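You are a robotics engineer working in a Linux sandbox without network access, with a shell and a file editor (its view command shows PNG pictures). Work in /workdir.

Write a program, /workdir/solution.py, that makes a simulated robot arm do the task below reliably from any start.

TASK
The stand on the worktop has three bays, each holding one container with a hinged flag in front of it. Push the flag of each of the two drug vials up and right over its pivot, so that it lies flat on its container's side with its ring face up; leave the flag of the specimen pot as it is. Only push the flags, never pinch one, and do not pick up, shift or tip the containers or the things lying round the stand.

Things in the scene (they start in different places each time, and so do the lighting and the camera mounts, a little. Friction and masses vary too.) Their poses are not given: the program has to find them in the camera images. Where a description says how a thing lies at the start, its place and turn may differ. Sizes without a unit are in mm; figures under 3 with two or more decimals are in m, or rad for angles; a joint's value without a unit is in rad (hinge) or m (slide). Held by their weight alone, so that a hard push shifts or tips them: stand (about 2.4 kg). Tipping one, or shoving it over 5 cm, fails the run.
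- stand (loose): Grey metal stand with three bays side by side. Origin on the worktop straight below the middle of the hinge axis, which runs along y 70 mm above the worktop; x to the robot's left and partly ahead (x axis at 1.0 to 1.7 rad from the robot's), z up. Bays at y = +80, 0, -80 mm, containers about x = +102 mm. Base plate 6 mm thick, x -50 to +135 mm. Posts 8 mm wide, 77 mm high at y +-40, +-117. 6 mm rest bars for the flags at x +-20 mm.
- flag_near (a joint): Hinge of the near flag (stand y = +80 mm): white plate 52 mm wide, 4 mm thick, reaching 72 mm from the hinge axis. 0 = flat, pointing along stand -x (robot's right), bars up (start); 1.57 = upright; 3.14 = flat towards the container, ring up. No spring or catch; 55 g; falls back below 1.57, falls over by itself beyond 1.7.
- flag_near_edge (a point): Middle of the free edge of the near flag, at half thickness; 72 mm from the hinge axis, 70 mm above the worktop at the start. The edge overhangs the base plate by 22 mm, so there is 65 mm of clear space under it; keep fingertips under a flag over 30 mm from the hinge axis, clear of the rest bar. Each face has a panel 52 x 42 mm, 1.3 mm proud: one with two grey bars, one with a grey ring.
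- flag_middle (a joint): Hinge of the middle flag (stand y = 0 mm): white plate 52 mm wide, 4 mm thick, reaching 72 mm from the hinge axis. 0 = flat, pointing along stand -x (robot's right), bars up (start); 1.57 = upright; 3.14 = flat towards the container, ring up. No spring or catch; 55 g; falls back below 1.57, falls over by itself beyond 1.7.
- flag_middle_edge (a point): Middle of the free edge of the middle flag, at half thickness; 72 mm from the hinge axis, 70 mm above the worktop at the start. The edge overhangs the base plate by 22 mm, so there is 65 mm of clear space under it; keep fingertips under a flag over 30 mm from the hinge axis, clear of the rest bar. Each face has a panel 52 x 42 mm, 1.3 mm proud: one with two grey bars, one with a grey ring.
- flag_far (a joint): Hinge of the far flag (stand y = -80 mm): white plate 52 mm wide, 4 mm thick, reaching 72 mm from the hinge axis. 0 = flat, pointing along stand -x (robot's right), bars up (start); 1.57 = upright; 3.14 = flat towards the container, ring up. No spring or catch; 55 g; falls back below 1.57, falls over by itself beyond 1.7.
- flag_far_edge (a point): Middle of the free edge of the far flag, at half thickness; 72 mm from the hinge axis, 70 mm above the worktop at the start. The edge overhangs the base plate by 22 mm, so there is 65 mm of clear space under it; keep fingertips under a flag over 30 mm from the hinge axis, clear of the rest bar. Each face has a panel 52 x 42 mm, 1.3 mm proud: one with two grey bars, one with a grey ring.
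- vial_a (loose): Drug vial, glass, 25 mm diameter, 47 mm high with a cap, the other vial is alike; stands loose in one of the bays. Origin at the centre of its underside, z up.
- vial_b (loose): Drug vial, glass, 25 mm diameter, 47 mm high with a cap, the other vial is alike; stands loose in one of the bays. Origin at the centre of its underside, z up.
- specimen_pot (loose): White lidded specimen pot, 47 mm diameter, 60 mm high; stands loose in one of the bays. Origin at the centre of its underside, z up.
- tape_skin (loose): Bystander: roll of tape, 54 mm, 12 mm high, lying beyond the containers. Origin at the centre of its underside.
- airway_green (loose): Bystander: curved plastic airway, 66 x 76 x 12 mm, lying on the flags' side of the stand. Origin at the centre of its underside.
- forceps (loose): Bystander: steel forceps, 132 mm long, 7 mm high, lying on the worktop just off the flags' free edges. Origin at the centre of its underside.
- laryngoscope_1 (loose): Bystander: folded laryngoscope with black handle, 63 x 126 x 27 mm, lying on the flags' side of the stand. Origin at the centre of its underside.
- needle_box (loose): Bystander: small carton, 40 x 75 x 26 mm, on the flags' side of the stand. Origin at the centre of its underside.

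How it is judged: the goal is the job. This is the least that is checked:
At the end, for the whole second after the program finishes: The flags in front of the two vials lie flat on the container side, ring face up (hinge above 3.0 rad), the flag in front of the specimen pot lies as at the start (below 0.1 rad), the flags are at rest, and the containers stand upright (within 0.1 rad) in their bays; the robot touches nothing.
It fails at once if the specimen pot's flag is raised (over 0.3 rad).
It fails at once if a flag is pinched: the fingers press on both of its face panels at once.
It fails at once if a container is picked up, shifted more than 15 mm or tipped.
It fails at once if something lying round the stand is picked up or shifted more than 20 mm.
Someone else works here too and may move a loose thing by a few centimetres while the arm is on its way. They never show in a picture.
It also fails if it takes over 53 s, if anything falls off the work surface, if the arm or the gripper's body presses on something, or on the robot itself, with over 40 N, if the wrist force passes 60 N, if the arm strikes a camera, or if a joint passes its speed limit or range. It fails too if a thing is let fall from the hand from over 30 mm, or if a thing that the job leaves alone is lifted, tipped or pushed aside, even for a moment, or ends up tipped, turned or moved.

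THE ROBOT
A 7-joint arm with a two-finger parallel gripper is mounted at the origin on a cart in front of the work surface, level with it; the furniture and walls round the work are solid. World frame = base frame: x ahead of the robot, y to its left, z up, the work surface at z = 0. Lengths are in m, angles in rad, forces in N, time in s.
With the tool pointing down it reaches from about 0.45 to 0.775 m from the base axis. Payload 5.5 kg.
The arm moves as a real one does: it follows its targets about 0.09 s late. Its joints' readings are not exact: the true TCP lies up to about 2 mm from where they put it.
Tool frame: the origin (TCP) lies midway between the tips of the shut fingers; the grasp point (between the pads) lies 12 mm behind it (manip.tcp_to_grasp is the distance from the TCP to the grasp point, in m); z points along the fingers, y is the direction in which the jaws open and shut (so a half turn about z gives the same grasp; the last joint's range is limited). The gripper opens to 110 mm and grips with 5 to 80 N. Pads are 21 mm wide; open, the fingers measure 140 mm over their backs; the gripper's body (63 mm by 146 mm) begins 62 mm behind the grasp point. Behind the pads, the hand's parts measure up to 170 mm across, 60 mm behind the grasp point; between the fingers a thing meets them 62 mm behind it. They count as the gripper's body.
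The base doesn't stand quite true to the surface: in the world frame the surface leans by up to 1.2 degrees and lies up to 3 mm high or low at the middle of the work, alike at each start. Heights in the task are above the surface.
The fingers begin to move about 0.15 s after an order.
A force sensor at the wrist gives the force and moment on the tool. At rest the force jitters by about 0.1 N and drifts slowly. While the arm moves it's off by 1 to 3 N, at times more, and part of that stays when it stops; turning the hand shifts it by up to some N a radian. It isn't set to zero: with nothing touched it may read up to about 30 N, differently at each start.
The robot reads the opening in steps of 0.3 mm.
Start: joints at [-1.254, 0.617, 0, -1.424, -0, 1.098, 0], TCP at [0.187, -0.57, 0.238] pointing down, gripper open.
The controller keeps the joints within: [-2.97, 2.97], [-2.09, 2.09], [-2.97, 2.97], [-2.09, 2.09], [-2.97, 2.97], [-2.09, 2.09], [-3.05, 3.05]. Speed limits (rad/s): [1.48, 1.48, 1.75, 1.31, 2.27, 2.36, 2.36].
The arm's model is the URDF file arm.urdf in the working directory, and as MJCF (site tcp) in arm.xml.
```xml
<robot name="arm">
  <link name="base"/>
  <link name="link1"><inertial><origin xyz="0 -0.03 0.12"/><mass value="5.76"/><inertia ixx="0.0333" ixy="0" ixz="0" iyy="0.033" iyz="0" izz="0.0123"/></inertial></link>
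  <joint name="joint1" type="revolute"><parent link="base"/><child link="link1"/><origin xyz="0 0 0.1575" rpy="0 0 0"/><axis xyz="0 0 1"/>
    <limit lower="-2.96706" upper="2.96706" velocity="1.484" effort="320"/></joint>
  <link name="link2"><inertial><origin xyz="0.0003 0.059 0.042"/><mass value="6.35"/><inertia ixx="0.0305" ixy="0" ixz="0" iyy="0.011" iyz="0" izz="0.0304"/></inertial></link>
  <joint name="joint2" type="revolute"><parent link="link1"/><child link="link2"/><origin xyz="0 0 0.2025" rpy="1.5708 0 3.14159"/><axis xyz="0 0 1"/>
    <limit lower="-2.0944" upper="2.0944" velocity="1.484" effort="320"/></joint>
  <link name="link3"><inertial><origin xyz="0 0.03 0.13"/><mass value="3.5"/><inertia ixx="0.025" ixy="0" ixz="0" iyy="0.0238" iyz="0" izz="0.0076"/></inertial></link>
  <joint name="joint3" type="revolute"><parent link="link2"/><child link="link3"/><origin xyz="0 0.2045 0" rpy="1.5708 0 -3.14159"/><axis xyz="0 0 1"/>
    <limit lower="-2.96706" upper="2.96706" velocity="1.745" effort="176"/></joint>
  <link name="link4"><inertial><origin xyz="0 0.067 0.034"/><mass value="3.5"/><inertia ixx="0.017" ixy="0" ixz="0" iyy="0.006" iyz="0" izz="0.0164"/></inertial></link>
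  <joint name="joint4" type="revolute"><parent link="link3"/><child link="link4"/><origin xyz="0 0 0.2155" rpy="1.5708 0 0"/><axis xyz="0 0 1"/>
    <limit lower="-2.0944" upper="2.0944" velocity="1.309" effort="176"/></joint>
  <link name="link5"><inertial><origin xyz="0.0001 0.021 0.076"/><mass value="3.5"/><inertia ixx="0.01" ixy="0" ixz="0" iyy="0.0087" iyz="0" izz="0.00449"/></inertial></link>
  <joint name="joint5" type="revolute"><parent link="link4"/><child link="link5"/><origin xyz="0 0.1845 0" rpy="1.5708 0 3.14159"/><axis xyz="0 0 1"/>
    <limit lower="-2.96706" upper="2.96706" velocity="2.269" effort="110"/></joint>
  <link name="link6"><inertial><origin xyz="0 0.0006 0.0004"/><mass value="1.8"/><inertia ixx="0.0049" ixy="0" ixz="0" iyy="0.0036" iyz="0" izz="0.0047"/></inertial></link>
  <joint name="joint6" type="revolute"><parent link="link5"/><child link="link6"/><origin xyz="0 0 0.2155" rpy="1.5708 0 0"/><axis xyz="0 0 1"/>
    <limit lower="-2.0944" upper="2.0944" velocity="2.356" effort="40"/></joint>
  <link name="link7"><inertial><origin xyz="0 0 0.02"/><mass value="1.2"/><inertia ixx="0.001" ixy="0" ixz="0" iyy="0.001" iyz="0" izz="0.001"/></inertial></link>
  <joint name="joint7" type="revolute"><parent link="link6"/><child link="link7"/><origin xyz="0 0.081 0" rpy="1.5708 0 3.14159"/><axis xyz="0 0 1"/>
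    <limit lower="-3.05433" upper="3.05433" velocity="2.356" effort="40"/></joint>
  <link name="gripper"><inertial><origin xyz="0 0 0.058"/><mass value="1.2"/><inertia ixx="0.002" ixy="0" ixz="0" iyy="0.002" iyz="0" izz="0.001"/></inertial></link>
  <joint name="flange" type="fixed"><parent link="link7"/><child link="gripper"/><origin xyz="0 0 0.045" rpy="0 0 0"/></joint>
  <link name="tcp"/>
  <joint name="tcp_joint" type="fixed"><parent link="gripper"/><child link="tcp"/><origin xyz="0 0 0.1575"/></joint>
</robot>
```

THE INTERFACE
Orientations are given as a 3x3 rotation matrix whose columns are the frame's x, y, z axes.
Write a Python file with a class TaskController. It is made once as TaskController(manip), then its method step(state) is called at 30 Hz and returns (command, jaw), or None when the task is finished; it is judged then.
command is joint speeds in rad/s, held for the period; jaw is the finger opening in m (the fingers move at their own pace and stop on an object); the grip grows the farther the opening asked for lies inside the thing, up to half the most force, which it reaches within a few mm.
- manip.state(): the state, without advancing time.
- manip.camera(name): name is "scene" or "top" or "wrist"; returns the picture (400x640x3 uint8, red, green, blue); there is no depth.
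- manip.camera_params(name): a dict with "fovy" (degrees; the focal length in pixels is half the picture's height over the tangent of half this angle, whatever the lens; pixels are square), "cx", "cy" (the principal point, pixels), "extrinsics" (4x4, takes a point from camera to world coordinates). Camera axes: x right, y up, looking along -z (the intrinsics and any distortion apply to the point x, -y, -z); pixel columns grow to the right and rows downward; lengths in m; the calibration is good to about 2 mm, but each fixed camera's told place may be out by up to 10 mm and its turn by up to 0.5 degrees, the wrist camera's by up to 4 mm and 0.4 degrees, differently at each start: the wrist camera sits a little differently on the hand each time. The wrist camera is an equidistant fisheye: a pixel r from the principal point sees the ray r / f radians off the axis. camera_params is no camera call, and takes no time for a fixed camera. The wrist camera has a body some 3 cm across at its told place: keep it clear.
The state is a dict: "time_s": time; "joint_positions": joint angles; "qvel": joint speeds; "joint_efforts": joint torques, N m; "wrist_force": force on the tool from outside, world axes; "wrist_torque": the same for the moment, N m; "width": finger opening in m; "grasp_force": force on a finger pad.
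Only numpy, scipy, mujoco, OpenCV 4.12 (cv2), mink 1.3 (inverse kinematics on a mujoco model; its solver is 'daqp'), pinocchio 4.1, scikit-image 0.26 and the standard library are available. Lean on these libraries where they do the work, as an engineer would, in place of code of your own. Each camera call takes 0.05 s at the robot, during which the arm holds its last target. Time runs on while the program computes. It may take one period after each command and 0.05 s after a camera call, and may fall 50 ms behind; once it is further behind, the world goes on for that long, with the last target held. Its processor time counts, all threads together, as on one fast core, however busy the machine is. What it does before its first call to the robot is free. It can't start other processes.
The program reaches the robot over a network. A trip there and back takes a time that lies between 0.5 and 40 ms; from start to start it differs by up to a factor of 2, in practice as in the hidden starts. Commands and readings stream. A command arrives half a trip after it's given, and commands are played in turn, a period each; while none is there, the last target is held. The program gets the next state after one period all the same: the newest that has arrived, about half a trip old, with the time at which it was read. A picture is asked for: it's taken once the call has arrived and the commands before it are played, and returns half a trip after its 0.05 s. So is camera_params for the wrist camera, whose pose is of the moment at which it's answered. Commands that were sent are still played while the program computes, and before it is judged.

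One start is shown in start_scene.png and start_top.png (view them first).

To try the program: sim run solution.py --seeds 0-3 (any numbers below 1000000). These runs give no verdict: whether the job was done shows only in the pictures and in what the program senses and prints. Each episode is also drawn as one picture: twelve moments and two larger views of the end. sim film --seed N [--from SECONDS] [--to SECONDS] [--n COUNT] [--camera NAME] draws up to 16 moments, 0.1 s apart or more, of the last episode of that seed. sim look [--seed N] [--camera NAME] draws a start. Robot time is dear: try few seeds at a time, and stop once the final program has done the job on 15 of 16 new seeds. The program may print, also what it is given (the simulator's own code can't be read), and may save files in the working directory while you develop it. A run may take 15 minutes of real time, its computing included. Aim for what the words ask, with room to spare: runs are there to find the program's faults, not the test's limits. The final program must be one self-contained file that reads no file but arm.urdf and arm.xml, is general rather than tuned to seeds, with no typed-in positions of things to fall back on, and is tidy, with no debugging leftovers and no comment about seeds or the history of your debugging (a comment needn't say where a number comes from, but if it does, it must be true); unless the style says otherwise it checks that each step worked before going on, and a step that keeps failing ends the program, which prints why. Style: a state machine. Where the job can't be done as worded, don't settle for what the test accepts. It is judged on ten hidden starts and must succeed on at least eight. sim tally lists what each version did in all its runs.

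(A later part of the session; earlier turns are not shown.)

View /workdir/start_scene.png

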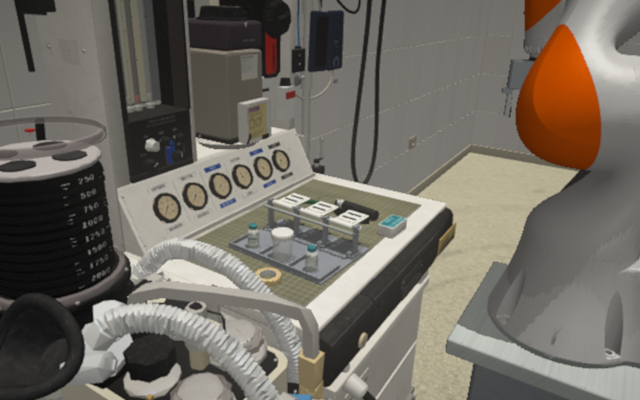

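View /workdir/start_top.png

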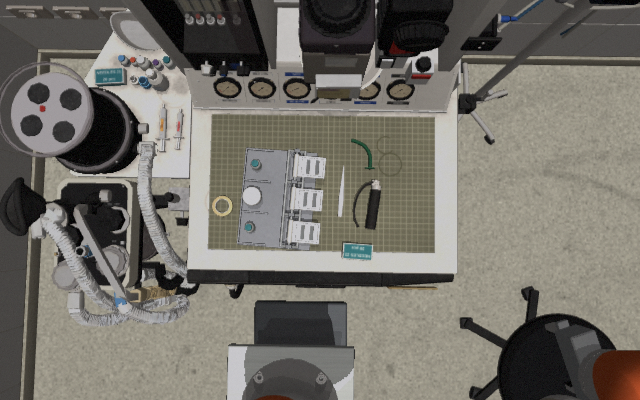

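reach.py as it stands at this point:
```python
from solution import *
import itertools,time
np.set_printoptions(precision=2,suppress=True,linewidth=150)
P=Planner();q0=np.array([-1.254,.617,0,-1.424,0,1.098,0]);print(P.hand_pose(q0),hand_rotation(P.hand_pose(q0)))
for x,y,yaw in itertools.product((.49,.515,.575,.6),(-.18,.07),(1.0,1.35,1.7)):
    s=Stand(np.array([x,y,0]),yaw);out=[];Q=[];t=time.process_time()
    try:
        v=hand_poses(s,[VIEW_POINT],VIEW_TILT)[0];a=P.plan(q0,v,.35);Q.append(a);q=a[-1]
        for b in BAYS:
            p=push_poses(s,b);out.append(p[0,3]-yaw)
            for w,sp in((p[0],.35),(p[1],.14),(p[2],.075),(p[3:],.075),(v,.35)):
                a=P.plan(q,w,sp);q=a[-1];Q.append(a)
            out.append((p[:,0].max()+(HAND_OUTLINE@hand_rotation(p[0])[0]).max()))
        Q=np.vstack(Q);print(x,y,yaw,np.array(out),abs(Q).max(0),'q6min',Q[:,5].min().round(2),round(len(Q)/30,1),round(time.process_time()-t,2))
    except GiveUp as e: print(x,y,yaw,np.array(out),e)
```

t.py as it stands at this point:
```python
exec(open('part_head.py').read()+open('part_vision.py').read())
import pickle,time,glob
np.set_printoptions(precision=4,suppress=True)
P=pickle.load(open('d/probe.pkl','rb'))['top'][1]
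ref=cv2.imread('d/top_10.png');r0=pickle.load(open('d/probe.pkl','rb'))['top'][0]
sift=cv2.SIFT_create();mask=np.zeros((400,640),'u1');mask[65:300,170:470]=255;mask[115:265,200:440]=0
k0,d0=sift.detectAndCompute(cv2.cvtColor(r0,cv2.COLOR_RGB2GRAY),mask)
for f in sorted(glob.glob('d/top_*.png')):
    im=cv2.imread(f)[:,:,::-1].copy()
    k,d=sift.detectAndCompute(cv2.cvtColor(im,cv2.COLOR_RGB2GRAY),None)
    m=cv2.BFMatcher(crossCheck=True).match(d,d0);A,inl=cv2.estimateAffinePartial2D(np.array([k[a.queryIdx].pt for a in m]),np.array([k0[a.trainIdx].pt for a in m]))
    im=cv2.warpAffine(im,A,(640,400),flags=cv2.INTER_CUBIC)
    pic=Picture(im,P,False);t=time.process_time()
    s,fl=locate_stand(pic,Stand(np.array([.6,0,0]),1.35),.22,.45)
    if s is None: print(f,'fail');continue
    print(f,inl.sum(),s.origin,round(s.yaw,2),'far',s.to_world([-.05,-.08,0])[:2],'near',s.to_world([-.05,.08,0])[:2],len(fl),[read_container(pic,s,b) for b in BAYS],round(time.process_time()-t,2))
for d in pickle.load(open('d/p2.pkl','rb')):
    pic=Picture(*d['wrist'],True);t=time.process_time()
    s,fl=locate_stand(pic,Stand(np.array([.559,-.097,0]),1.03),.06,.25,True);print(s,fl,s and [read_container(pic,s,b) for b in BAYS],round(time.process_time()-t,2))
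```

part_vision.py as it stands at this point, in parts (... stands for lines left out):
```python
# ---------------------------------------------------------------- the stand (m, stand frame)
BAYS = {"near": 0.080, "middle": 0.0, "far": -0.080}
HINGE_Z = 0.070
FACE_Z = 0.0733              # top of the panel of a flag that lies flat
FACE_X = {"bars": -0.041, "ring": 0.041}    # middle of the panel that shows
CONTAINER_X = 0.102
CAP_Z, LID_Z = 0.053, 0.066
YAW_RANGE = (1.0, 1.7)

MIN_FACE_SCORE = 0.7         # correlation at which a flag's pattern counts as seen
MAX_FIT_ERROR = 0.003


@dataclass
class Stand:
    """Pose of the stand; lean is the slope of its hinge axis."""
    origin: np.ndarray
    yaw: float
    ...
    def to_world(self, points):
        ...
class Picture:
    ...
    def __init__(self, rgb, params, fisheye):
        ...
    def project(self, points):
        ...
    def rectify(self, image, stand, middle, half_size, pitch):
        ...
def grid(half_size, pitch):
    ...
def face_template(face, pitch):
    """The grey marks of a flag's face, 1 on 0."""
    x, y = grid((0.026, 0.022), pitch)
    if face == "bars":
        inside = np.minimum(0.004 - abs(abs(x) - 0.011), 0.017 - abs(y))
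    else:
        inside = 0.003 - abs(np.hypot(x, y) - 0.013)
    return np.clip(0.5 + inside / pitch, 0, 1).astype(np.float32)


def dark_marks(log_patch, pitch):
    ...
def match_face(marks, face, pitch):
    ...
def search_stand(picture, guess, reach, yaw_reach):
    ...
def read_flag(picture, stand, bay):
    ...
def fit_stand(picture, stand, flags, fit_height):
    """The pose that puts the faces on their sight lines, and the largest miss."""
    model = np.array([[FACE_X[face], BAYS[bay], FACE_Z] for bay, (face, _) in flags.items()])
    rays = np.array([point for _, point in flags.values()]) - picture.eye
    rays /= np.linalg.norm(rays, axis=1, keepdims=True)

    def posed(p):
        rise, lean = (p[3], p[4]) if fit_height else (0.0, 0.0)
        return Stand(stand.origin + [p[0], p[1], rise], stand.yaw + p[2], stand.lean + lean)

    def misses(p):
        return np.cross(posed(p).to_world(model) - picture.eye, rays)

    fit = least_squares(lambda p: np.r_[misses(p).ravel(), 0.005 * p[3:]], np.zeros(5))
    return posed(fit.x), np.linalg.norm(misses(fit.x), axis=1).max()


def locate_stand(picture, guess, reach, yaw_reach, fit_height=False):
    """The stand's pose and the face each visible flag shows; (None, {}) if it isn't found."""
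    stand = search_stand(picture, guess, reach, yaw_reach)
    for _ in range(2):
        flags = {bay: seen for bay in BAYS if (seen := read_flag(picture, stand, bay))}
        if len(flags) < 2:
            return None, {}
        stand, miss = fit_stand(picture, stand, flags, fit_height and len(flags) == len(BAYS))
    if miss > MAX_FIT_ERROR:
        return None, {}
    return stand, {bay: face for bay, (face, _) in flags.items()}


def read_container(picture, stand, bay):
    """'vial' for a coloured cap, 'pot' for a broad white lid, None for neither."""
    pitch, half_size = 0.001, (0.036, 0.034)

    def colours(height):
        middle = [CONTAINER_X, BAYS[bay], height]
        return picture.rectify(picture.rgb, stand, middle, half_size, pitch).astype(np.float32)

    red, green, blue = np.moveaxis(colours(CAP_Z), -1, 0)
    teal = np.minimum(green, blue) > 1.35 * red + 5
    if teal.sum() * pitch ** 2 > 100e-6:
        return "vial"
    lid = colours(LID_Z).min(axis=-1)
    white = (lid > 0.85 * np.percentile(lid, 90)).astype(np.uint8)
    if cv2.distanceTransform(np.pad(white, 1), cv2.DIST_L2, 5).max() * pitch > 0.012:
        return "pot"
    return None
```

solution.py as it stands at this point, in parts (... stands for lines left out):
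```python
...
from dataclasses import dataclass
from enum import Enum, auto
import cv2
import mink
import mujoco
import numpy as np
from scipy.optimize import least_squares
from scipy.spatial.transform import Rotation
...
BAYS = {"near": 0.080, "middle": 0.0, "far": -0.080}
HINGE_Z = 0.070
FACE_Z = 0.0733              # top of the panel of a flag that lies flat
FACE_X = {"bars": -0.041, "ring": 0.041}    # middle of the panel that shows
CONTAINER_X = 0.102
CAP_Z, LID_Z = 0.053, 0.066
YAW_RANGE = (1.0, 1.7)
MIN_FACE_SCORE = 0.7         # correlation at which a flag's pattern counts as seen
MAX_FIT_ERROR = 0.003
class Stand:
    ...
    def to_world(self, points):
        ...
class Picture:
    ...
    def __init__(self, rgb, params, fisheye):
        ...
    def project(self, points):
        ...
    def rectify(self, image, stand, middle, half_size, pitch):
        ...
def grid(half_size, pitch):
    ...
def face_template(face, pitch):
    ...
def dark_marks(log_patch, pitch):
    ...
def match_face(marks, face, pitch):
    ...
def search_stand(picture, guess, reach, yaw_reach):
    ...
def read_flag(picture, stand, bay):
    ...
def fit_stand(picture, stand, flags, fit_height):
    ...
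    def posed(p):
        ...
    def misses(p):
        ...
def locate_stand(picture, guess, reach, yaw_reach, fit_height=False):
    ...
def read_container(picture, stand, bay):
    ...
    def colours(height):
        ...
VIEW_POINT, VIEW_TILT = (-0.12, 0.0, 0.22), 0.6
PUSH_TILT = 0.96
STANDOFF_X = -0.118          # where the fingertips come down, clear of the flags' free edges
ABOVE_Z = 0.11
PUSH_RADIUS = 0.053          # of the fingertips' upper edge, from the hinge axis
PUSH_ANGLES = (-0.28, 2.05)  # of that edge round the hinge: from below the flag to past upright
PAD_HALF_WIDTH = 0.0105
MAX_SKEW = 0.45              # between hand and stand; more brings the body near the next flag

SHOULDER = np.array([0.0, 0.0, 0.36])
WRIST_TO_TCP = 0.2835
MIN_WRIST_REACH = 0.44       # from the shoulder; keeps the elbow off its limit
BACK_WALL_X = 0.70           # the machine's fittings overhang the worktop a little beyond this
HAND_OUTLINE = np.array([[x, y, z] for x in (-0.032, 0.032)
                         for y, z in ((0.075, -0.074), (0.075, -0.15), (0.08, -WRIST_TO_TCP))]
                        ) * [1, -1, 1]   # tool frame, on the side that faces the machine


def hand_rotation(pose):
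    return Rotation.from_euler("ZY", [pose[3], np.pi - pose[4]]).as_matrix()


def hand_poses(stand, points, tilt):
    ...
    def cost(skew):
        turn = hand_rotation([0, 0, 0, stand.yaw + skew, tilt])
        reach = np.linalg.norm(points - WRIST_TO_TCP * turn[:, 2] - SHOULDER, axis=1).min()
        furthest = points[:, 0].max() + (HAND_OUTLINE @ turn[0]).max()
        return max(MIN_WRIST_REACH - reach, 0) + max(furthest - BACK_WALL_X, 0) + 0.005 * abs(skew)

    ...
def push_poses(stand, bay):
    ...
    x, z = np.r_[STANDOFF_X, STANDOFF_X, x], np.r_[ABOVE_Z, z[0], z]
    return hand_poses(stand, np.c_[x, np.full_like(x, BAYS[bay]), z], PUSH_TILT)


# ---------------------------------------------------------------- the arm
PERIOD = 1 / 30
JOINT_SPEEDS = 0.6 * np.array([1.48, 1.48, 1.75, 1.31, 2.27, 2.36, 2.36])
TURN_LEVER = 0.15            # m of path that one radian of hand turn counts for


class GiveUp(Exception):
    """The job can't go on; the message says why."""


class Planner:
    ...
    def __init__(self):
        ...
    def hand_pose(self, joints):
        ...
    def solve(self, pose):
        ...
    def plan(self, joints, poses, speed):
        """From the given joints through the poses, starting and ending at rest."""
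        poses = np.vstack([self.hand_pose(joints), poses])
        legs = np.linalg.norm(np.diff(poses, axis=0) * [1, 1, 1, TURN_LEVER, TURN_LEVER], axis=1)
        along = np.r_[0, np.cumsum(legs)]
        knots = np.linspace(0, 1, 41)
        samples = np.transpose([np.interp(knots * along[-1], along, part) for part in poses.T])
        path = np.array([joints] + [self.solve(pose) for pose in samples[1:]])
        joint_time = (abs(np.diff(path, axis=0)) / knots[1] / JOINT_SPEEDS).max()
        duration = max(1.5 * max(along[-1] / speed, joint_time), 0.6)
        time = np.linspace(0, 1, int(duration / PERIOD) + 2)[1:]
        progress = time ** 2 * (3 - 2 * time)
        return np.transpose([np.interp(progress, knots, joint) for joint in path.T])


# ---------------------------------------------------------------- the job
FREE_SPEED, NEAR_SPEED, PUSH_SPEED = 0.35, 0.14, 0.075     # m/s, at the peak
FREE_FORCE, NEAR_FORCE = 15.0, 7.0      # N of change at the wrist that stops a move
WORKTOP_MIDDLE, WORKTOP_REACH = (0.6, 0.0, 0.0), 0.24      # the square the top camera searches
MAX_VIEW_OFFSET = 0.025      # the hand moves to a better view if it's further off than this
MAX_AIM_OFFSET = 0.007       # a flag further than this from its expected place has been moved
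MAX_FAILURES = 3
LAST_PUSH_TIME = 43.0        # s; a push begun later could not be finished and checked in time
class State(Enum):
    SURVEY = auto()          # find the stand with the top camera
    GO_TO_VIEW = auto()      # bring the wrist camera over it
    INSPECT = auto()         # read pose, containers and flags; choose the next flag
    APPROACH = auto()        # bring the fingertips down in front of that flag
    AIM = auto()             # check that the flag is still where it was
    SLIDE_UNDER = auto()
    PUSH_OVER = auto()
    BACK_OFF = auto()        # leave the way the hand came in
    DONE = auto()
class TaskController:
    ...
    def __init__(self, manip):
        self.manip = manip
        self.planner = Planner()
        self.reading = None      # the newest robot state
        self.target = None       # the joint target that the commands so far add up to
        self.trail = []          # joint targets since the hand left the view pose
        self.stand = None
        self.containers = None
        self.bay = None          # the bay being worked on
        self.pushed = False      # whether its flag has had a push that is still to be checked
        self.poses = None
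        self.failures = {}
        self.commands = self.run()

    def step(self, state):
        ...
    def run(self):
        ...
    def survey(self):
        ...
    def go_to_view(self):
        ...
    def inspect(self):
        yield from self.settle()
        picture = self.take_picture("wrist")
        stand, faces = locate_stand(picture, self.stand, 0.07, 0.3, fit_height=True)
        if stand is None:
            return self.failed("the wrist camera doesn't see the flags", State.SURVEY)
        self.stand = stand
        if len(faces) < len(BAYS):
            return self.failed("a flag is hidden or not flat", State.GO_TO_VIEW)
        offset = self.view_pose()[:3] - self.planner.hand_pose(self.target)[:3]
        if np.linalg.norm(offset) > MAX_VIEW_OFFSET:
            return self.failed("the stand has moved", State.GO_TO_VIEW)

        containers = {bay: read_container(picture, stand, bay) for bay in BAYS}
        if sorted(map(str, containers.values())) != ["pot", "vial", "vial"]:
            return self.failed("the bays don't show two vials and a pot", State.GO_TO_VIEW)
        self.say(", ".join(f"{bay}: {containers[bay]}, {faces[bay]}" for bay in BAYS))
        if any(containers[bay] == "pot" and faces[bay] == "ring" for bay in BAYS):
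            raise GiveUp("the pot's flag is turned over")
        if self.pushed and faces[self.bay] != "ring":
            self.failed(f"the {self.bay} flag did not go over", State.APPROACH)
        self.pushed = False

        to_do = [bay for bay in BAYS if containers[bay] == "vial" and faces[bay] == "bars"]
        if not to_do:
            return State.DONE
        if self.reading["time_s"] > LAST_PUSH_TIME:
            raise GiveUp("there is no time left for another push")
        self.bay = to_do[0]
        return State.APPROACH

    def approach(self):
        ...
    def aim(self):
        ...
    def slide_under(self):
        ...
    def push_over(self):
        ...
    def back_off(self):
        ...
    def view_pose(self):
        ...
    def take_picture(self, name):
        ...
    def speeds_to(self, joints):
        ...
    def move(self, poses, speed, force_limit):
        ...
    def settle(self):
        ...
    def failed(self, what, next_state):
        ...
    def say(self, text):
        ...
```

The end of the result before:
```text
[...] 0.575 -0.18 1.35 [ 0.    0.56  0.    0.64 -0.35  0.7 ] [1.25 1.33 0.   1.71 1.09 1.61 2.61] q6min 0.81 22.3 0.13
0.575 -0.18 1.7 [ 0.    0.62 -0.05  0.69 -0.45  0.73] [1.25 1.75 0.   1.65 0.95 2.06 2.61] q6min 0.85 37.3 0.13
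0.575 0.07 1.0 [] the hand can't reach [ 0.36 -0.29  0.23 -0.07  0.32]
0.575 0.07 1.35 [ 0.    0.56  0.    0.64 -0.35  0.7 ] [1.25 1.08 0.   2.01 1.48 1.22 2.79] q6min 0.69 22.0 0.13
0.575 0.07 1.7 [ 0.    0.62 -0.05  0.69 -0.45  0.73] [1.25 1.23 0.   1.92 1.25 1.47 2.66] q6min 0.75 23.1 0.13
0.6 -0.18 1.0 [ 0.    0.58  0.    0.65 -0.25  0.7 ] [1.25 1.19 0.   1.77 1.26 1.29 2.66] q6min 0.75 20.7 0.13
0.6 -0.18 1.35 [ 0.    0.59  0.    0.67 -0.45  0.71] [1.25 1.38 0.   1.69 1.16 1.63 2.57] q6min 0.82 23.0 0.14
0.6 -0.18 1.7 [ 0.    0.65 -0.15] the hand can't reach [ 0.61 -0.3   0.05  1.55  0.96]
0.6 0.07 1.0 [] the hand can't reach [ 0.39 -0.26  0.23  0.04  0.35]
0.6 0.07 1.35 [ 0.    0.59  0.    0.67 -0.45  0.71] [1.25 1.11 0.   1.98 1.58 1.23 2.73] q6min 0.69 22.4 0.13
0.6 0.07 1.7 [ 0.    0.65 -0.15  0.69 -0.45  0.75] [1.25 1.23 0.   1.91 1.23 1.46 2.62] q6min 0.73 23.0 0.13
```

```bash
cd /workdir; python3 - <<'E'
s=open('part_ctl.py').read()
s=s.replace("""MIN_WRIST_REACH = 0.44       # from the shoulder; keeps the elbow off its limit
""","""WRIST_REACH = (0.44, 0.76)   # from the shoulder: the elbow neither at its limit nor straight
""")
s=s.replace("""axis=1).min()
        furthest = points[:, 0].max() + (HAND_OUTLINE @ turn[0]).max()
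        return max(MIN_WRIST_REACH - reach, 0) + max(furthest - BACK_WALL_X, 0) + 0.005 * abs(skew)
""","""axis=1)
        strain = abs(reach - np.clip(reach, *WRIST_REACH)).max()
        furthest = points[:, 0].max() + (HAND_OUTLINE @ turn[0]).max()
        return strain + max(furthest - BACK_WALL_X, 0) + 0.005 * abs(skew)
""")
s=s.replace("""        samples = np.transpose([np.interp(knots * along[-1], along, part) for part in poses.T])
""","""        # Swing round the base: a long straight line would cut inside the arm's reach.
        polar = [np.hypot(poses[:, 0], poses[:, 1]), np.arctan2(poses[:, 1], poses[:, 0])]
        radius, bearing, *rest = (np.interp(knots * along[-1], along, part)
                                  for part in [*polar, *poses.T[2:]])
        samples = np.transpose([radius * np.cos(bearing), radius * np.sin(bearing), *rest])
""")
s=s.replace("""HAND_OUTLINE = np.array([[x, y, z] for x in (-0.032, 0.032)
                         for y, z in ((0.075, -0.074), (0.075, -0.15), (0.08, -WRIST_TO_TCP))]
                        ) * [1, -1, 1]   # tool frame, on the side that faces the machine
""","""# Corners of the gripper's body and the wrist in the tool frame, on the side facing the machine.
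HAND_OUTLINE = np.array([[x, -0.075, z] for x in (-0.032, 0.032) for z in (-0.074, -WRIST_TO_TCP)])
""")
open('part_ctl.py','w').write(s)
E
cat > dev_tail.py <<'E'


import pickle, os
_T = TaskController
class TaskController(_T):
    def __init__(s, m):
        super().__init__(m); s.D = []; s.F = []
        s.name = 'd/run_%03d.pkl' % len([f for f in os.listdir('d') if f.startswith('run_')]); print(s.name)
    def take_picture(s, name):
        rgb, p = s.manip.camera(name), s.manip.camera_params(name)
        s.D.append(dict(name=name, rgb=rgb, p=p, t=s.reading['time_s'], q=s.target, bay=s.bay, stand=s.stand and (s.stand.origin, s.stand.yaw, s.stand.lean)))
        return Picture(rgb, p, name == 'wrist')
    def step(s, st):
        r = super().step(st); s.F.append(np.r_[st['time_s'], st['wrist_force'], st['joint_positions']])
        if r is None: pickle.dump((s.D, np.array(s.F)), open(s.name, 'wb'))
        return r
    def say(s, t): super().say(t + (f'   {s.stand.origin.round(4)} {s.stand.yaw:.3f} {s.stand.lean:.3f}' if s.stand else ''))
E
cat > build.sh <<'E'
cat part_head.py part_vision.py part_ctl.py > solution.py; cat solution.py dev_tail.py > dev.py
E
sh build.sh; python3 reach.py; sim run dev.py --seeds 0
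```

```text
[ 0.19 -0.57  0.24 -1.25  0.  ] [[-0.31  0.95  0.  ]
 [ 0.95  0.31 -0.  ]
 [-0.   -0.   -1.  ]]
0.49 -0.18 1.0 [0.   0.47 0.   0.54 0.   0.61] [1.25 1.17 0.   1.98 1.14 1.35 2.84] q6min 0.77 21.3 0.14
0.49 -0.18 1.35 [0.   0.48 0.   0.56 0.   0.64] [1.25 1.35 0.   1.74 0.85 1.64 2.74] q6min 0.84 21.7 0.14
0.49 -0.18 1.7 [ 0.    0.53 -0.05  0.6  -0.35  0.65] [1.25 1.39 0.   1.59 0.87 1.81 2.75] q6min 0.88 21.6 0.14
0.49 0.07 1.0 [0.45] the hand can't reach [ 0.4  -0.01  0.18  1.39  0.74]
0.49 0.07 1.35 [0.25 0.5  0.   0.56 0.   0.64] [1.25 1.08 0.   1.98 1.24 1.23 2.88] q6min 0.73 21.4 0.13
0.49 0.07 1.7 [0.   0.53 0.   0.61 0.   0.69] [1.25 1.23 0.   1.91 0.93 1.49 2.81] q6min 0.8 21.5 0.14
0.515 -0.18 1.0 [0.   0.5  0.   0.57 0.   0.63] [1.25 1.2  0.   1.93 1.15 1.36 2.8 ] q6min 0.77 21.2 0.14
0.515 -0.18 1.35 [ 0.    0.5   0.    0.58 -0.05  0.66] [1.25 1.37 0.   1.69 0.88 1.62 2.7 ] q6min 0.84 21.6 0.14
0.515 -0.18 1.7 [ 0.    0.56 -0.2   0.6  -0.45  0.67] [1.25 1.38 0.   1.57 0.94 1.79 2.71] q6min 0.89 21.6 0.14
0.515 0.07 1.0 [0.45 0.53 0.2  0.58 0.   0.63] [1.25 0.99 0.   2.06 1.5  1.11 2.95] q6min 0.68 21.5 0.14
0.515 0.07 1.35 [0.1  0.51 0.   0.58 0.   0.66] [1.25 1.11 0.   2.01 1.23 1.25 2.88] q6min 0.74 21.4 0.14
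0.515 0.07 1.7 [ 0.    0.56  0.    0.64 -0.1   0.69] [1.25 1.23 0.   1.84 0.99 1.44 2.77] q6min 0.81 21.4 0.14
0.575 -0.18 1.0 [0.   0.56 0.   0.63 0.   0.69] [1.25 1.26 0.   1.79 1.18 1.37 2.7 ] q6min 0.79 21.1 0.14
0.575 -0.18 1.35 [ 0.    0.56  0.    0.64 -0.35  0.7 ] [1.25 1.33 0.   1.57 1.09 1.61 2.61] q6min 0.86 21.0 0.14
0.575 -0.18 1.7 [-0.15  0.58 -0.4   0.65 -0.45  0.73] [1.25 1.53 0.   1.51 0.95 1.76 2.59] q6min 0.9 23.4 0.14
0.575 0.07 1.0 [0.3  0.58 0.   0.63 0.   0.69] [1.25 1.04 0.   2.02 1.6  1.1  2.88] q6min 0.65 22.0 0.13
0.575 0.07 1.35 [ 0.    0.56  0.    0.64 -0.35  0.7 ] [1.25 1.08 0.   1.91 1.48 1.22 2.79] q6min 0.76 21.5 0.14
0.575 0.07 1.7 [ 0.    0.62  0.    0.7  -0.45  0.73] [1.25 1.25 0.   1.66 1.25 1.51 2.66] q6min 0.84 21.6 0.14
0.6 -0.18 1.0 [ 0.    0.58  0.    0.65 -0.25  0.7 ] [1.25 1.19 0.   1.73 1.26 1.29 2.66] q6min 0.8 20.6 0.14
0.6 -0.18 1.35 [ 0.    0.59  0.    0.67 -0.45  0.71] [1.25 1.38 0.   1.54 1.16 1.63 2.57] q6min 0.87 21.4 0.14
0.6 -0.18 1.7 [-0.25  0.61 -0.45  0.67 -0.45  0.75] [1.25 1.66 0.   1.49 0.95 1.71 2.53] q6min 0.9 24.8 0.14
0.6 0.07 1.0 [ 0.2   0.6   0.    0.65 -0.25  0.7 ] [1.25 1.01 0.   2.   1.76 1.1  2.87] q6min 0.66 22.1 0.14
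0.6 0.07 1.35 [ 0.    0.59  0.    0.67 -0.45  0.71] [1.25 1.11 0.   1.84 1.58 1.23 2.73] q6min 0.78 22.0 0.14
0.6 0.07 1.7 [ 0.    0.64 -0.1   0.7  -0.45  0.75] [1.25 1.25 0.   1.59 1.23 1.46 2.62] q6min 0.84 21.4 0.14
seed 0: ran (18.67 s, 0.23 s of it while the program computed)
  peaks (forces smoothed over 0.04 s; joint_speed as a share of its limit): {'wrist_N': 3.65, 'joint_speed': 0.59}
  printed:
    d/run_000.pkl
      3.3 s  near: vial, bars, middle: pot, bars, far: vial, bars   [ 0.5544 -0.1069  0.0049] 1.006 -0.010
     10.2 s  near: vial, ring, middle: pot, bars, far: vial, bars   [ 0.5549 -0.107   0.0046] 1.003 -0.016
     17.2 s  near: vial, ring, middle: pot, bars, far: vial, ring   [ 0.5549 -0.107   0.0046] 1.003 -0.016
     17.2 s  done: both vials' flags show their rings, the pot's flag its bars   [ 0.5549 -0.107   0.0046] 1.003 -0.016
seed 0 drawn, picture: /workdir/pics/film_3_0.png
1 run
```

View /workdir/pics/film_3_0.png

```bash
cd /workdir; sim film --seed 0 --from 5.4 --to 9.2 --n 12 --camera wrist; cat > t.py <<'E'
from solution import *
import pickle
D,F=pickle.load(open('d/run_000.pkl','rb'))
d=D[-1];s=Stand(*d['stand']);p=Picture(d['rgb'],d['p'],True)
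a=p.rectify(p.rgb,s,[.041,.08,FACE_Z],(.05,.05),.00025)
t=cv2.copyMakeBorder(face_template('ring',.00025),112,112,96,96,cv2.BORDER_CONSTANT)
b=a.copy();b[cv2.Canny((t*255).astype('u1'),50,100)>0]=(255,0,0)
cv2.imwrite('m.png',np.vstack([np.hstack([d['rgb'],D[-2]['rgb']]),np.pad(np.hstack([a,b]),((0,0),(0,1280-802),(0,0)))])[:,:,::-1])
E
python3 t.py
```

View /workdir/m.png

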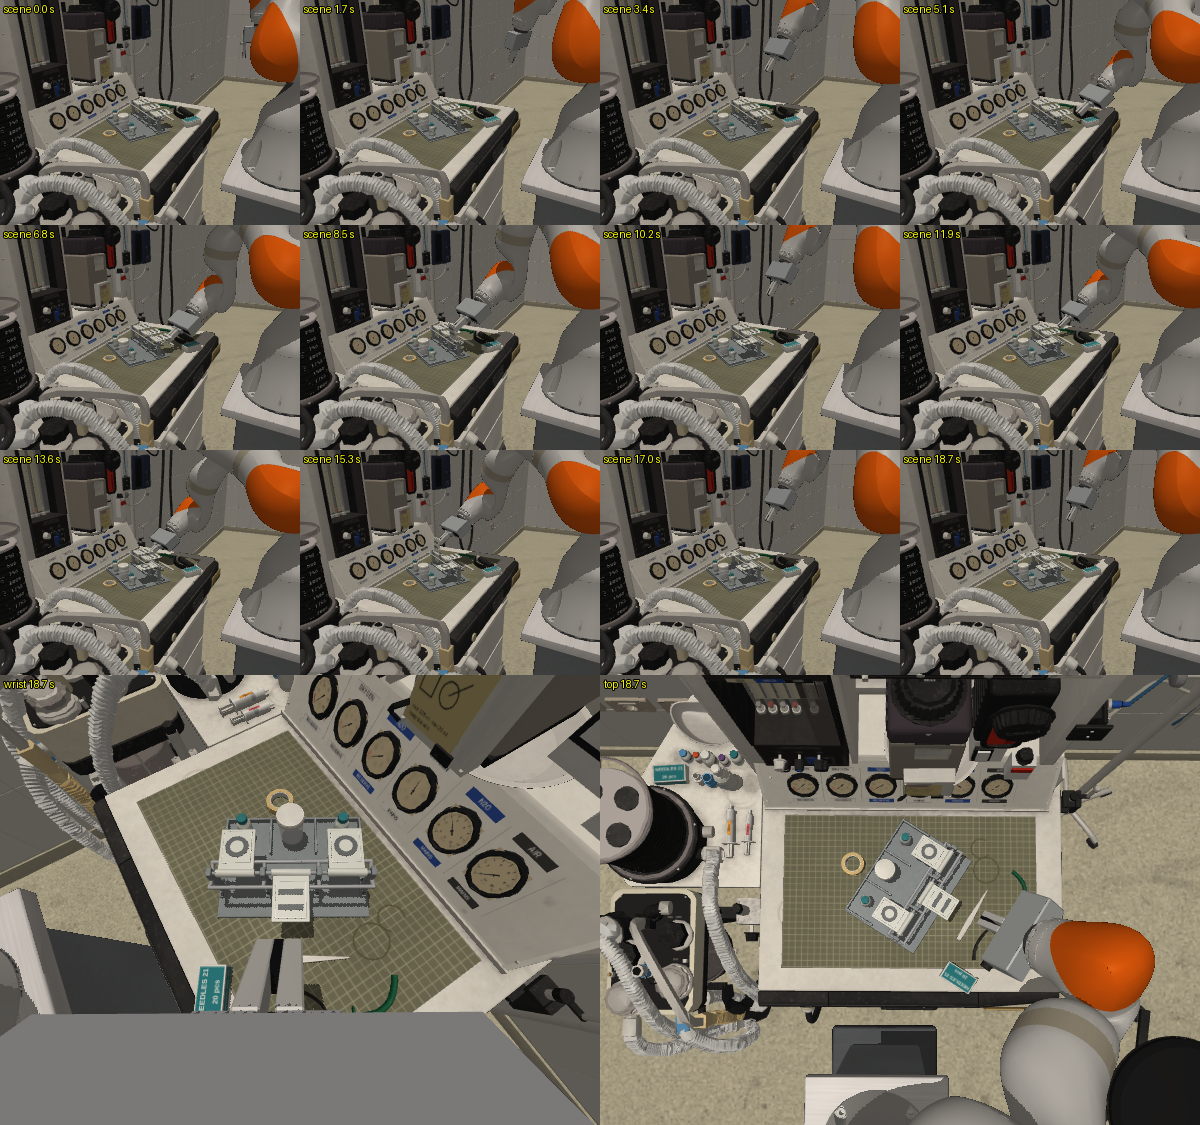

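```text
picture: /workdir/pics/part_0_0.png
```

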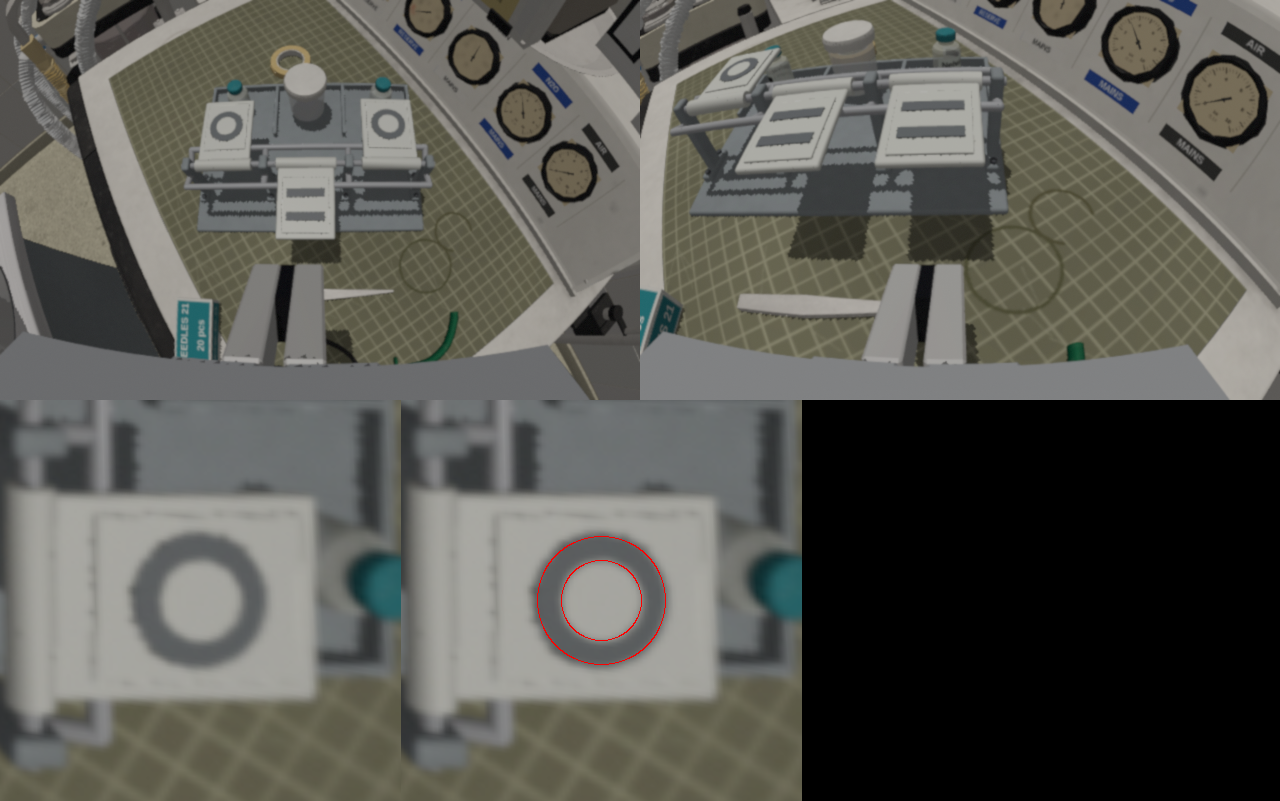

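View /workdir/pics/part_0_0.png

```bash
cd /workdir; sed -i 's/np.hypot(x, y) - 0.013)/np.hypot(x, y) - 0.0135)/' part_vision.py; sh build.sh; cat > ana.py <<'E'
from solution import *
import pickle,sys
np.set_printoptions(precision=2,suppress=True,linewidth=170)
def score(p,s,bay):
    o=[]
    for f,at in FACE_X.items():
        m=match_face(dark_marks(p.rectify(p.log_grey,s,[at,BAYS[bay],FACE_Z],(.038,.034),.0005),.0005),f,.0005);o.append(m[48:89,56:97].max())
    return np.array(o)
def teal(p,s,bay):
    r,g,b=np.moveaxis(p.rectify(p.rgb,s,[CONTAINER_X,BAYS[bay],CAP_Z],(.036,.034),.001).astype('f'),-1,0);return int((np.minimum(g,b)>1.35*r+5).sum())
for n in sys.argv[1:]:
    D,F=pickle.load(open('d/run_%03d.pkl'%int(n),'rb'));print('run',n)
    for i,d in enumerate(D):
        p=Picture(d['rgb'],d['p'],d['name']=='wrist');s=Stand(*(D[i+1] if i+1<len(D) else d)['stand'])
        low=d['name']=='wrist' and p.eye[2]<.3
        if low:
            r=read_flag(p,s,d['bay']);print('   aim',score(p,s,d['bay']),r and (r[1]-s.to_world([-.041,BAYS[d['bay']],FACE_Z]))*1e3)
        else: print('  ',d['name'],*[score(p,s,b) for b in BAYS],[teal(p,s,b) for b in BAYS])
    dF=np.linalg.norm(F[:,1:4]-F[0,1:4],axis=1);print('   dF/0.5s',np.array([dF[i:i+15].max() for i in range(0,len(dF),15)]).round(1))
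E
python3 ana.py 0
```

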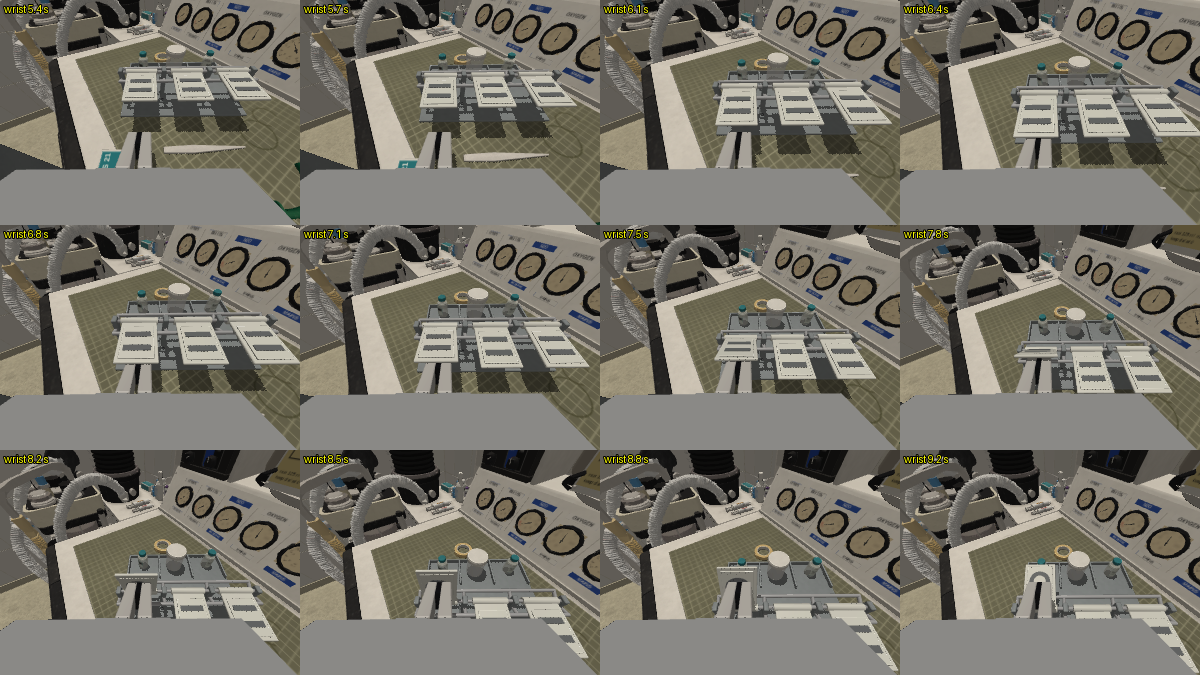

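```text
run 0
   top [0.94 0.17] [ 0.94 -0.07] [0.94 0.02] [196, 0, 194]
   wrist [0.97 0.16] [0.97 0.5 ] [0.98 0.19] [269, 0, 268]
   aim [0.95 0.24] [-0.49 -2.65  0.01]
   wrist [0.3  0.95] [0.98 0.5 ] [0.97 0.2 ] [270, 0, 269]
   aim [0.97 0.21] [ 1.11 -0.12  0.02]
   wrist [0.26 0.95] [0.97 0.5 ] [0.42 0.95] [272, 0, 271]
   dF/0.5s [1.4 2.4 2.  2.1 2.8 1.8 3.2 4.5 2.1 2.1 1.6 1.6 3.  1.9 2.3 1.9 1.7 3.6 3.2 2.4 3.6 3.4 2.6 1.7 1.6 2.1 1.9 2.2 2.3 1.5 3.  3.2 3.8]
```

```bash
cd /workdir; python3 - <<'E'
s=open('part_vision.py').read()
s=s[:s.index('def read_container')]+'''def shows_vial_cap(picture, stand, bay):
    """Whether a vial's teal cap shows in the bay; the pot and its lid are colourless."""
    pitch = 0.001
    middle = [CONTAINER_X, BAYS[bay], CAP_Z]
    patch = picture.rectify(picture.rgb, stand, middle, (0.036, 0.034), pitch)
    red, green, blue = np.moveaxis(patch.astype(np.float32), -1, 0)
    teal = np.minimum(green, blue) > 1.35 * red + 5
    return teal.sum() * pitch ** 2 > MIN_CAP_AREA
'''
s=s.replace("CAP_Z, LID_Z = 0.053, 0.066","CAP_Z = 0.053").replace("MAX_FIT_ERROR = 0.003\n","MIN_CAP_AREA = 100e-6\nMAX_FIT_ERROR = 0.003\nMAX_LEAN = 0.06\n")
s=s.replace("if miss > MAX_FIT_ERROR:","if miss > MAX_FIT_ERROR or abs(stand.lean) > MAX_LEAN:")
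open('part_vision.py','w').write(s)
s=open('part_ctl.py').read()
a=s.index("        containers = {bay: read");b=s.index("        if self.pushed and")
s=s[:a]+'''        vials = [bay for bay in BAYS if shows_vial_cap(picture, stand, bay)]
        if len(vials) == 2:
            self.vials = vials
        elif self.vials is None:     # later on, a turned flag may hide a cap
            return self.failed("the bays don't show exactly two vials", State.GO_TO_VIEW)
        self.say(", ".join(f"{bay}: {'vial' if bay in self.vials else 'pot'}, {face}"
                           for bay, face in faces.items()))
        if any(face == "ring" and bay not in self.vials for bay, face in faces.items()):
            raise GiveUp("the pot's flag is turned over")
'''+s[b:]
s=s.replace('''for bay in BAYS if containers[bay] == "vial" and faces''','''for bay in self.vials if faces''').replace("        self.containers = None\n","        self.vials = None        # the bays that hold a vial\n")
open('part_ctl.py','w').write(s)
E
sh build.sh; for s in 35 1 12 22; do sim run dev.py --seeds $s; done; python3 ana.py 1 2 3 4
```

```text
seed 35: ran (19.61 s, 0.24 s of it while the program computed)
  peaks (forces smoothed over 0.04 s; joint_speed as a share of its limit): {'wrist_N': 4.27, 'joint_speed': 0.53}
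  printed:
    d/run_001.pkl
      4.0 s  near: vial, bars, middle: pot, bars, far: vial, bars   [ 0.5561 -0.1588  0.0041] 1.656 -0.022
     11.2 s  near: vial, ring, middle: pot, bars, far: vial, bars   [ 0.5562 -0.1591  0.004 ] 1.656 -0.022
     18.2 s  near: vial, ring, middle: pot, bars, far: vial, ring   [ 0.5546 -0.1585  0.0018] 1.662 0.000
     18.2 s  done: both vials' flags show their rings, the pot's flag its bars   [ 0.5546 -0.1585  0.0018] 1.662 0.000
seed 35 drawn, picture: /workdir/pics/film_4_35.png
1 run
seed 1: ran (18.61 s, 0.28 s of it while the program computed)
  peaks (forces smoothed over 0.04 s; joint_speed as a share of its limit): {'wrist_N': 4.3, 'joint_speed': 0.57}
  printed:
    d/run_002.pkl
      3.7 s  near: vial, bars, middle: vial, bars, far: pot, bars   [0.5484 0.0269 0.0038] 1.659 0.000
     10.4 s  near: vial, ring, middle: vial, bars, far: pot, bars   [0.5497 0.027  0.0024] 1.656 -0.018
     17.1 s  near: vial, ring, middle: vial, ring, far: pot, bars   [0.5486 0.0273 0.0011] 1.663 0.002
     17.1 s  done: both vials' flags show their rings, the pot's flag its bars   [0.5486 0.0273 0.0011] 1.663 0.002
seed 1 drawn, picture: /workdir/pics/film_5_1.png
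1 run
seed 12: ran (18.52 s, 0.3 s of it while the program computed)
  peaks (forces smoothed over 0.04 s; joint_speed as a share of its limit): {'wrist_N': 2.99, 'joint_speed': 0.59}
  printed:
    d/run_003.pkl
      3.3 s  near: vial, bars, middle: vial, bars, far: pot, bars   [0.5331 0.0247 0.0056] 1.119 0.000
     10.2 s  near: vial, ring, middle: vial, bars, far: pot, bars   [0.5342 0.0242 0.0046] 1.114 -0.014
     17.1 s  near: vial, ring, middle: vial, ring, far: pot, bars   [0.5342 0.0242 0.0046] 1.114 -0.014
     17.1 s  done: both vials' flags show their rings, the pot's flag its bars   [0.5342 0.0242 0.0046] 1.114 -0.014
seed 12 drawn, picture: /workdir/pics/film_6_12.png
1 run
seed 22: ran (18.68 s, 0.24 s of it while the program computed)
  peaks (forces smoothed over 0.04 s; joint_speed as a share of its limit): {'wrist_N': 4.25, 'joint_speed': 0.59}
  printed:
    d/run_004.pkl
      3.5 s  near: vial, bars, middle: pot, bars, far: vial, bars   [ 0.5686 -0.0944  0.0041] 1.446 -0.022
     10.4 s  near: vial, ring, middle: pot, bars, far: vial, bars   [ 0.5688 -0.0944  0.0039] 1.448 -0.025
     17.2 s  near: vial, ring, middle: pot, bars, far: vial, ring   [ 0.5682 -0.094   0.0028] 1.449 -0.017
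     17.2 s  done: both vials' flags show their rings, the pot's flag its bars   [ 0.5682 -0.094   0.0028] 1.449 -0.017
seed 22 drawn, picture: /workdir/pics/film_7_22.png
1 run
run 1
   top [ 0.92 -0.08] [ 0.94 -0.05] [ 0.93 -0.08] [158, 0, 167]
   wrist [0.96 0.1 ] [0.96 0.37] [0.96 0.11] [254, 0, 250]
   aim [0.94 0.19] [0.37 1.54 0.01]
   wrist [0.22 0.93] [0.96 0.34] [0.96 0.12] [254, 0, 251]
   aim [0.94 0.22] [ 0.54 -0.46  0.01]
   wrist [0.22 0.93] [0.97 0.35] [0.27 0.94] [251, 0, 249]
   dF/0.5s [0.8 1.8 1.8 2.1 2.3 1.7 1.8 3.4 4.  3.7 1.4 0.9 1.3 1.1 1.2 1.2 1.3 0.8 2.  1.8 2.  3.5 4.4 1.2 1.1 1.  1.6 1.2 1.  1.1 1.  1.  2.9 2.2 2.4]
run 2
   top [0.92 0.13] [0.93 0.18] [0.91 0.13] [177, 175, 0]
   wrist [0.97 0.11] [0.97 0.19] [0.96 0.15] [197, 188, 0]
   aim [0.94 0.32] [ 0.72 -2.45 -0.  ]
   wrist [0.29 0.95] [0.97 0.22] [0.97 0.16] [177, 182, 0]
   aim [0.96 0.18] [0.46 0.54 0.01]
   wrist [0.29 0.95] [0.29 0.95] [0.97 0.16] [182, 167, 0]
   dF/0.5s [1.1 1.9 2.5 3.3 2.9 2.2 2.  5.2 4.  1.9 1.  1.3 1.4 1.3 1.6 1.6 1.2 3.4 4.  3.5 4.8 3.5 1.6 1.3 1.4 1.3 1.2 1.4 1.3 1.2 4.1 3.9 3.8]
run 3
   top [0.94 0.06] [0.94 0.09] [0.94 0.02] [193, 193, 0]
   wrist [0.98 0.12] [0.97 0.15] [0.97 0.13] [264, 256, 0]
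   aim [0.95 0.19] [-0.4  -4.25 -0.  ]
   wrist [0.29 0.95] [0.97 0.14] [0.98 0.12] [270, 260, 0]
   aim [0.97 0.21] [ 0.01 -1.12  0.01]
   wrist [0.3  0.95] [0.28 0.95] [0.97 0.13] [272, 263, 0]
   dF/0.5s [1.7 2.  2.4 3.  2.1 1.8 3.2 3.1 2.8 1.8 0.9 1.2 1.  1.3 0.8 0.8 0.8 3.7 2.6 3.9 2.7 3.4 1.7 1.  0.9 1.1 1.1 1.  0.9 0.8 3.5 2.9 3.9]
run 4
   top [0.93 0.1 ] [ 0.94 -0.11] [0.94 0.03] [189, 0, 194]
   wrist [0.97 0.08] [0.97 0.14] [0.97 0.07] [253, 0, 252]
   aim [0.97 0.19] [-0.06 -0.5   0.  ]
   wrist [0.33 0.95] [0.97 0.12] [0.97 0.08] [259, 0, 258]
   aim [0.96 0.21] [-0.12 -0.99  0.  ]
   wrist [0.33 0.95] [0.97 0.11] [0.43 0.95] [261, 0, 259]
   dF/0.5s [1.4 2.2 1.9 2.1 1.8 1.6 3.7 5.3 4.9 1.5 1.1 1.2 0.9 1.1 1.1 1.2 1.5 2.6 3.3 3.5 4.6 3.7 1.5 0.9 0.9 1.1 1.  1.2 1.  1.1 2.3 3.1 3.3]
```

```bash
cd /workdir; python3 - <<'E'
s=open('part_vision.py').read()
s=s.replace("""    fit = least_squares(lambda p: np.r_[misses(p).ravel(), 0.005 * p[3:]], np.zeros(5))
""","""    def residuals_mm(p):
        return 1000 * np.r_[misses(p).ravel(), 0.005 * p[3:]]   # rise and lean weakly held

    fit = least_squares(residuals_mm, np.zeros(5))
""").replace("100e-6","70e-6")
open('part_vision.py','w').write(s)
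s=open('part_ctl.py').read()
s=s.replace("joint_time), 0.6)","joint_time), MIN_MOVE_TIME)").replace("TURN_LEVER = 0.15 ","MIN_MOVE_TIME = 1.0\nTURN_LEVER = 0.15 ").replace("0.35, 0.14, 0.075 ","0.25, 0.10, 0.075 ")
open('part_ctl.py','w').write(s)
E
sh build.sh; cat > t.py <<'E'
from solution import *
import pickle
for n in range(5):
    D,F=pickle.load(open('d/run_%03d.pkl'%n,'rb'))
    for i in (1,3,5):
        d=D[i];s,f=locate_stand(Picture(d['rgb'],d['p'],True),Stand(*d['stand']),.07,.3,True);print(n,s.origin.round(4),round(s.yaw,3),round(s.lean,3))
    d=D[1];g=Stand(*d['stand']);p=Picture(d['rgb'],d['p'],True);s0,_=locate_stand(p,g,.07,.3,True);r=np.random.default_rng(0);e=[]
    for k in range(20):
        s,f=locate_stand(p,Stand(g.origin+[*r.uniform(-.04,.04,2),0],g.yaw+r.uniform(-.25,.25)),.07,.3,True);e.append(np.linalg.norm(s.origin-s0.origin) if s else 9)
    print('  worst from displaced guesses',max(e))
E
python3 t.py
cat dev.py - > fault.py <<'E'

_U = TaskController
class TaskController(_U):
    k = 0
    def approach(s):
        s.k += 1
        if s.k == 1: s.stand = Stand(s.stand.to_world([-.02, .025, 0]), s.stand.yaw, s.stand.lean)
        return (yield from super().approach())
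    def slide_under(s):
        if s.k == 2: s.poses[:, :3] += s.stand.to_world([-.04, 0, 0]) - s.stand.origin; s.poses = s.poses[:8]
        return (yield from super().slide_under())
    def push_over(s):
        if s.k == 2: s.pushed, s.trail = True, []; return State.GO_TO_VIEW
        return (yield from super().push_over())
E
sim run fault.py --seeds 37
```

```text
0 [ 0.5544 -0.1069  0.0049] 1.006 -0.01
0 [ 0.5549 -0.107   0.0046] 1.003 -0.016
0 [ 0.5549 -0.107   0.0046] 1.003 -0.016
  worst from displaced guesses 0.0004439354499147221
1 [ 0.5561 -0.1588  0.0041] 1.656 -0.022
1 [ 0.5562 -0.1591  0.004 ] 1.656 -0.022
1 [ 0.5546 -0.1585  0.0018] 1.662 0.0
  worst from displaced guesses 0.0014149079837791083
2 [0.5484 0.0269 0.0038] 1.659 0.0
2 [0.5497 0.027  0.0024] 1.656 -0.018
2 [0.5486 0.0273 0.0011] 1.663 0.002
  worst from displaced guesses 0.0013459411014821365
3 [0.5331 0.0247 0.0056] 1.119 0.0
3 [0.5342 0.0242 0.0046] 1.114 -0.014
3 [0.5342 0.0242 0.0046] 1.114 -0.014
  worst from displaced guesses 0.0018139256564926227
4 [ 0.5686 -0.0944  0.0041] 1.446 -0.022
4 [ 0.5688 -0.0944  0.0039] 1.448 -0.025
4 [ 0.5682 -0.094   0.0028] 1.449 -0.017
  worst from displaced guesses 0.0017118488704196825
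seed 37: ran (33.77 s, 0.47 s of it while the program computed)
  peaks (forces smoothed over 0.04 s; joint_speed as a share of its limit): {'wrist_N': 2.14, 'joint_speed': 0.46}
  printed:
    d/run_005.pkl
      4.8 s  near: vial, bars, middle: pot, bars, far: vial, bars   [0.5374 0.0347 0.    ] 1.484 0.000
      7.2 s  the near flag is not where it was; trying again   [0.5108 0.0169 0.    ] 1.484 0.000
     10.5 s  the stand has moved; trying again   [0.5383 0.0338 0.0009] 1.480 -0.011
     11.8 s  near: vial, bars, middle: pot, bars, far: vial, bars   [0.5383 0.0343 0.0009] 1.480 -0.011
     16.8 s  near: vial, bars, middle: pot, bars, far: vial, bars   [0.5383 0.0343 0.0009] 1.480 -0.011
     16.8 s  the near flag did not go over; trying again   [0.5383 0.0343 0.0009] 1.480 -0.011
     24.6 s  near: vial, ring, middle: pot, bars, far: vial, bars   [5.39e-01 3.44e-02 3.00e-04] 1.479 -0.019
     32.3 s  near: vial, ring, middle: pot, bars, far: vial, ring   [ 0.5384  0.0347 -0.0008] 1.480 -0.012
     32.3 s  done: both vials' flags show their rings, the pot's flag its bars   [ 0.5384  0.0347 -0.0008] 1.480 -0.012
seed 37 drawn, picture: /workdir/pics/film_8_37.png
1 run
```

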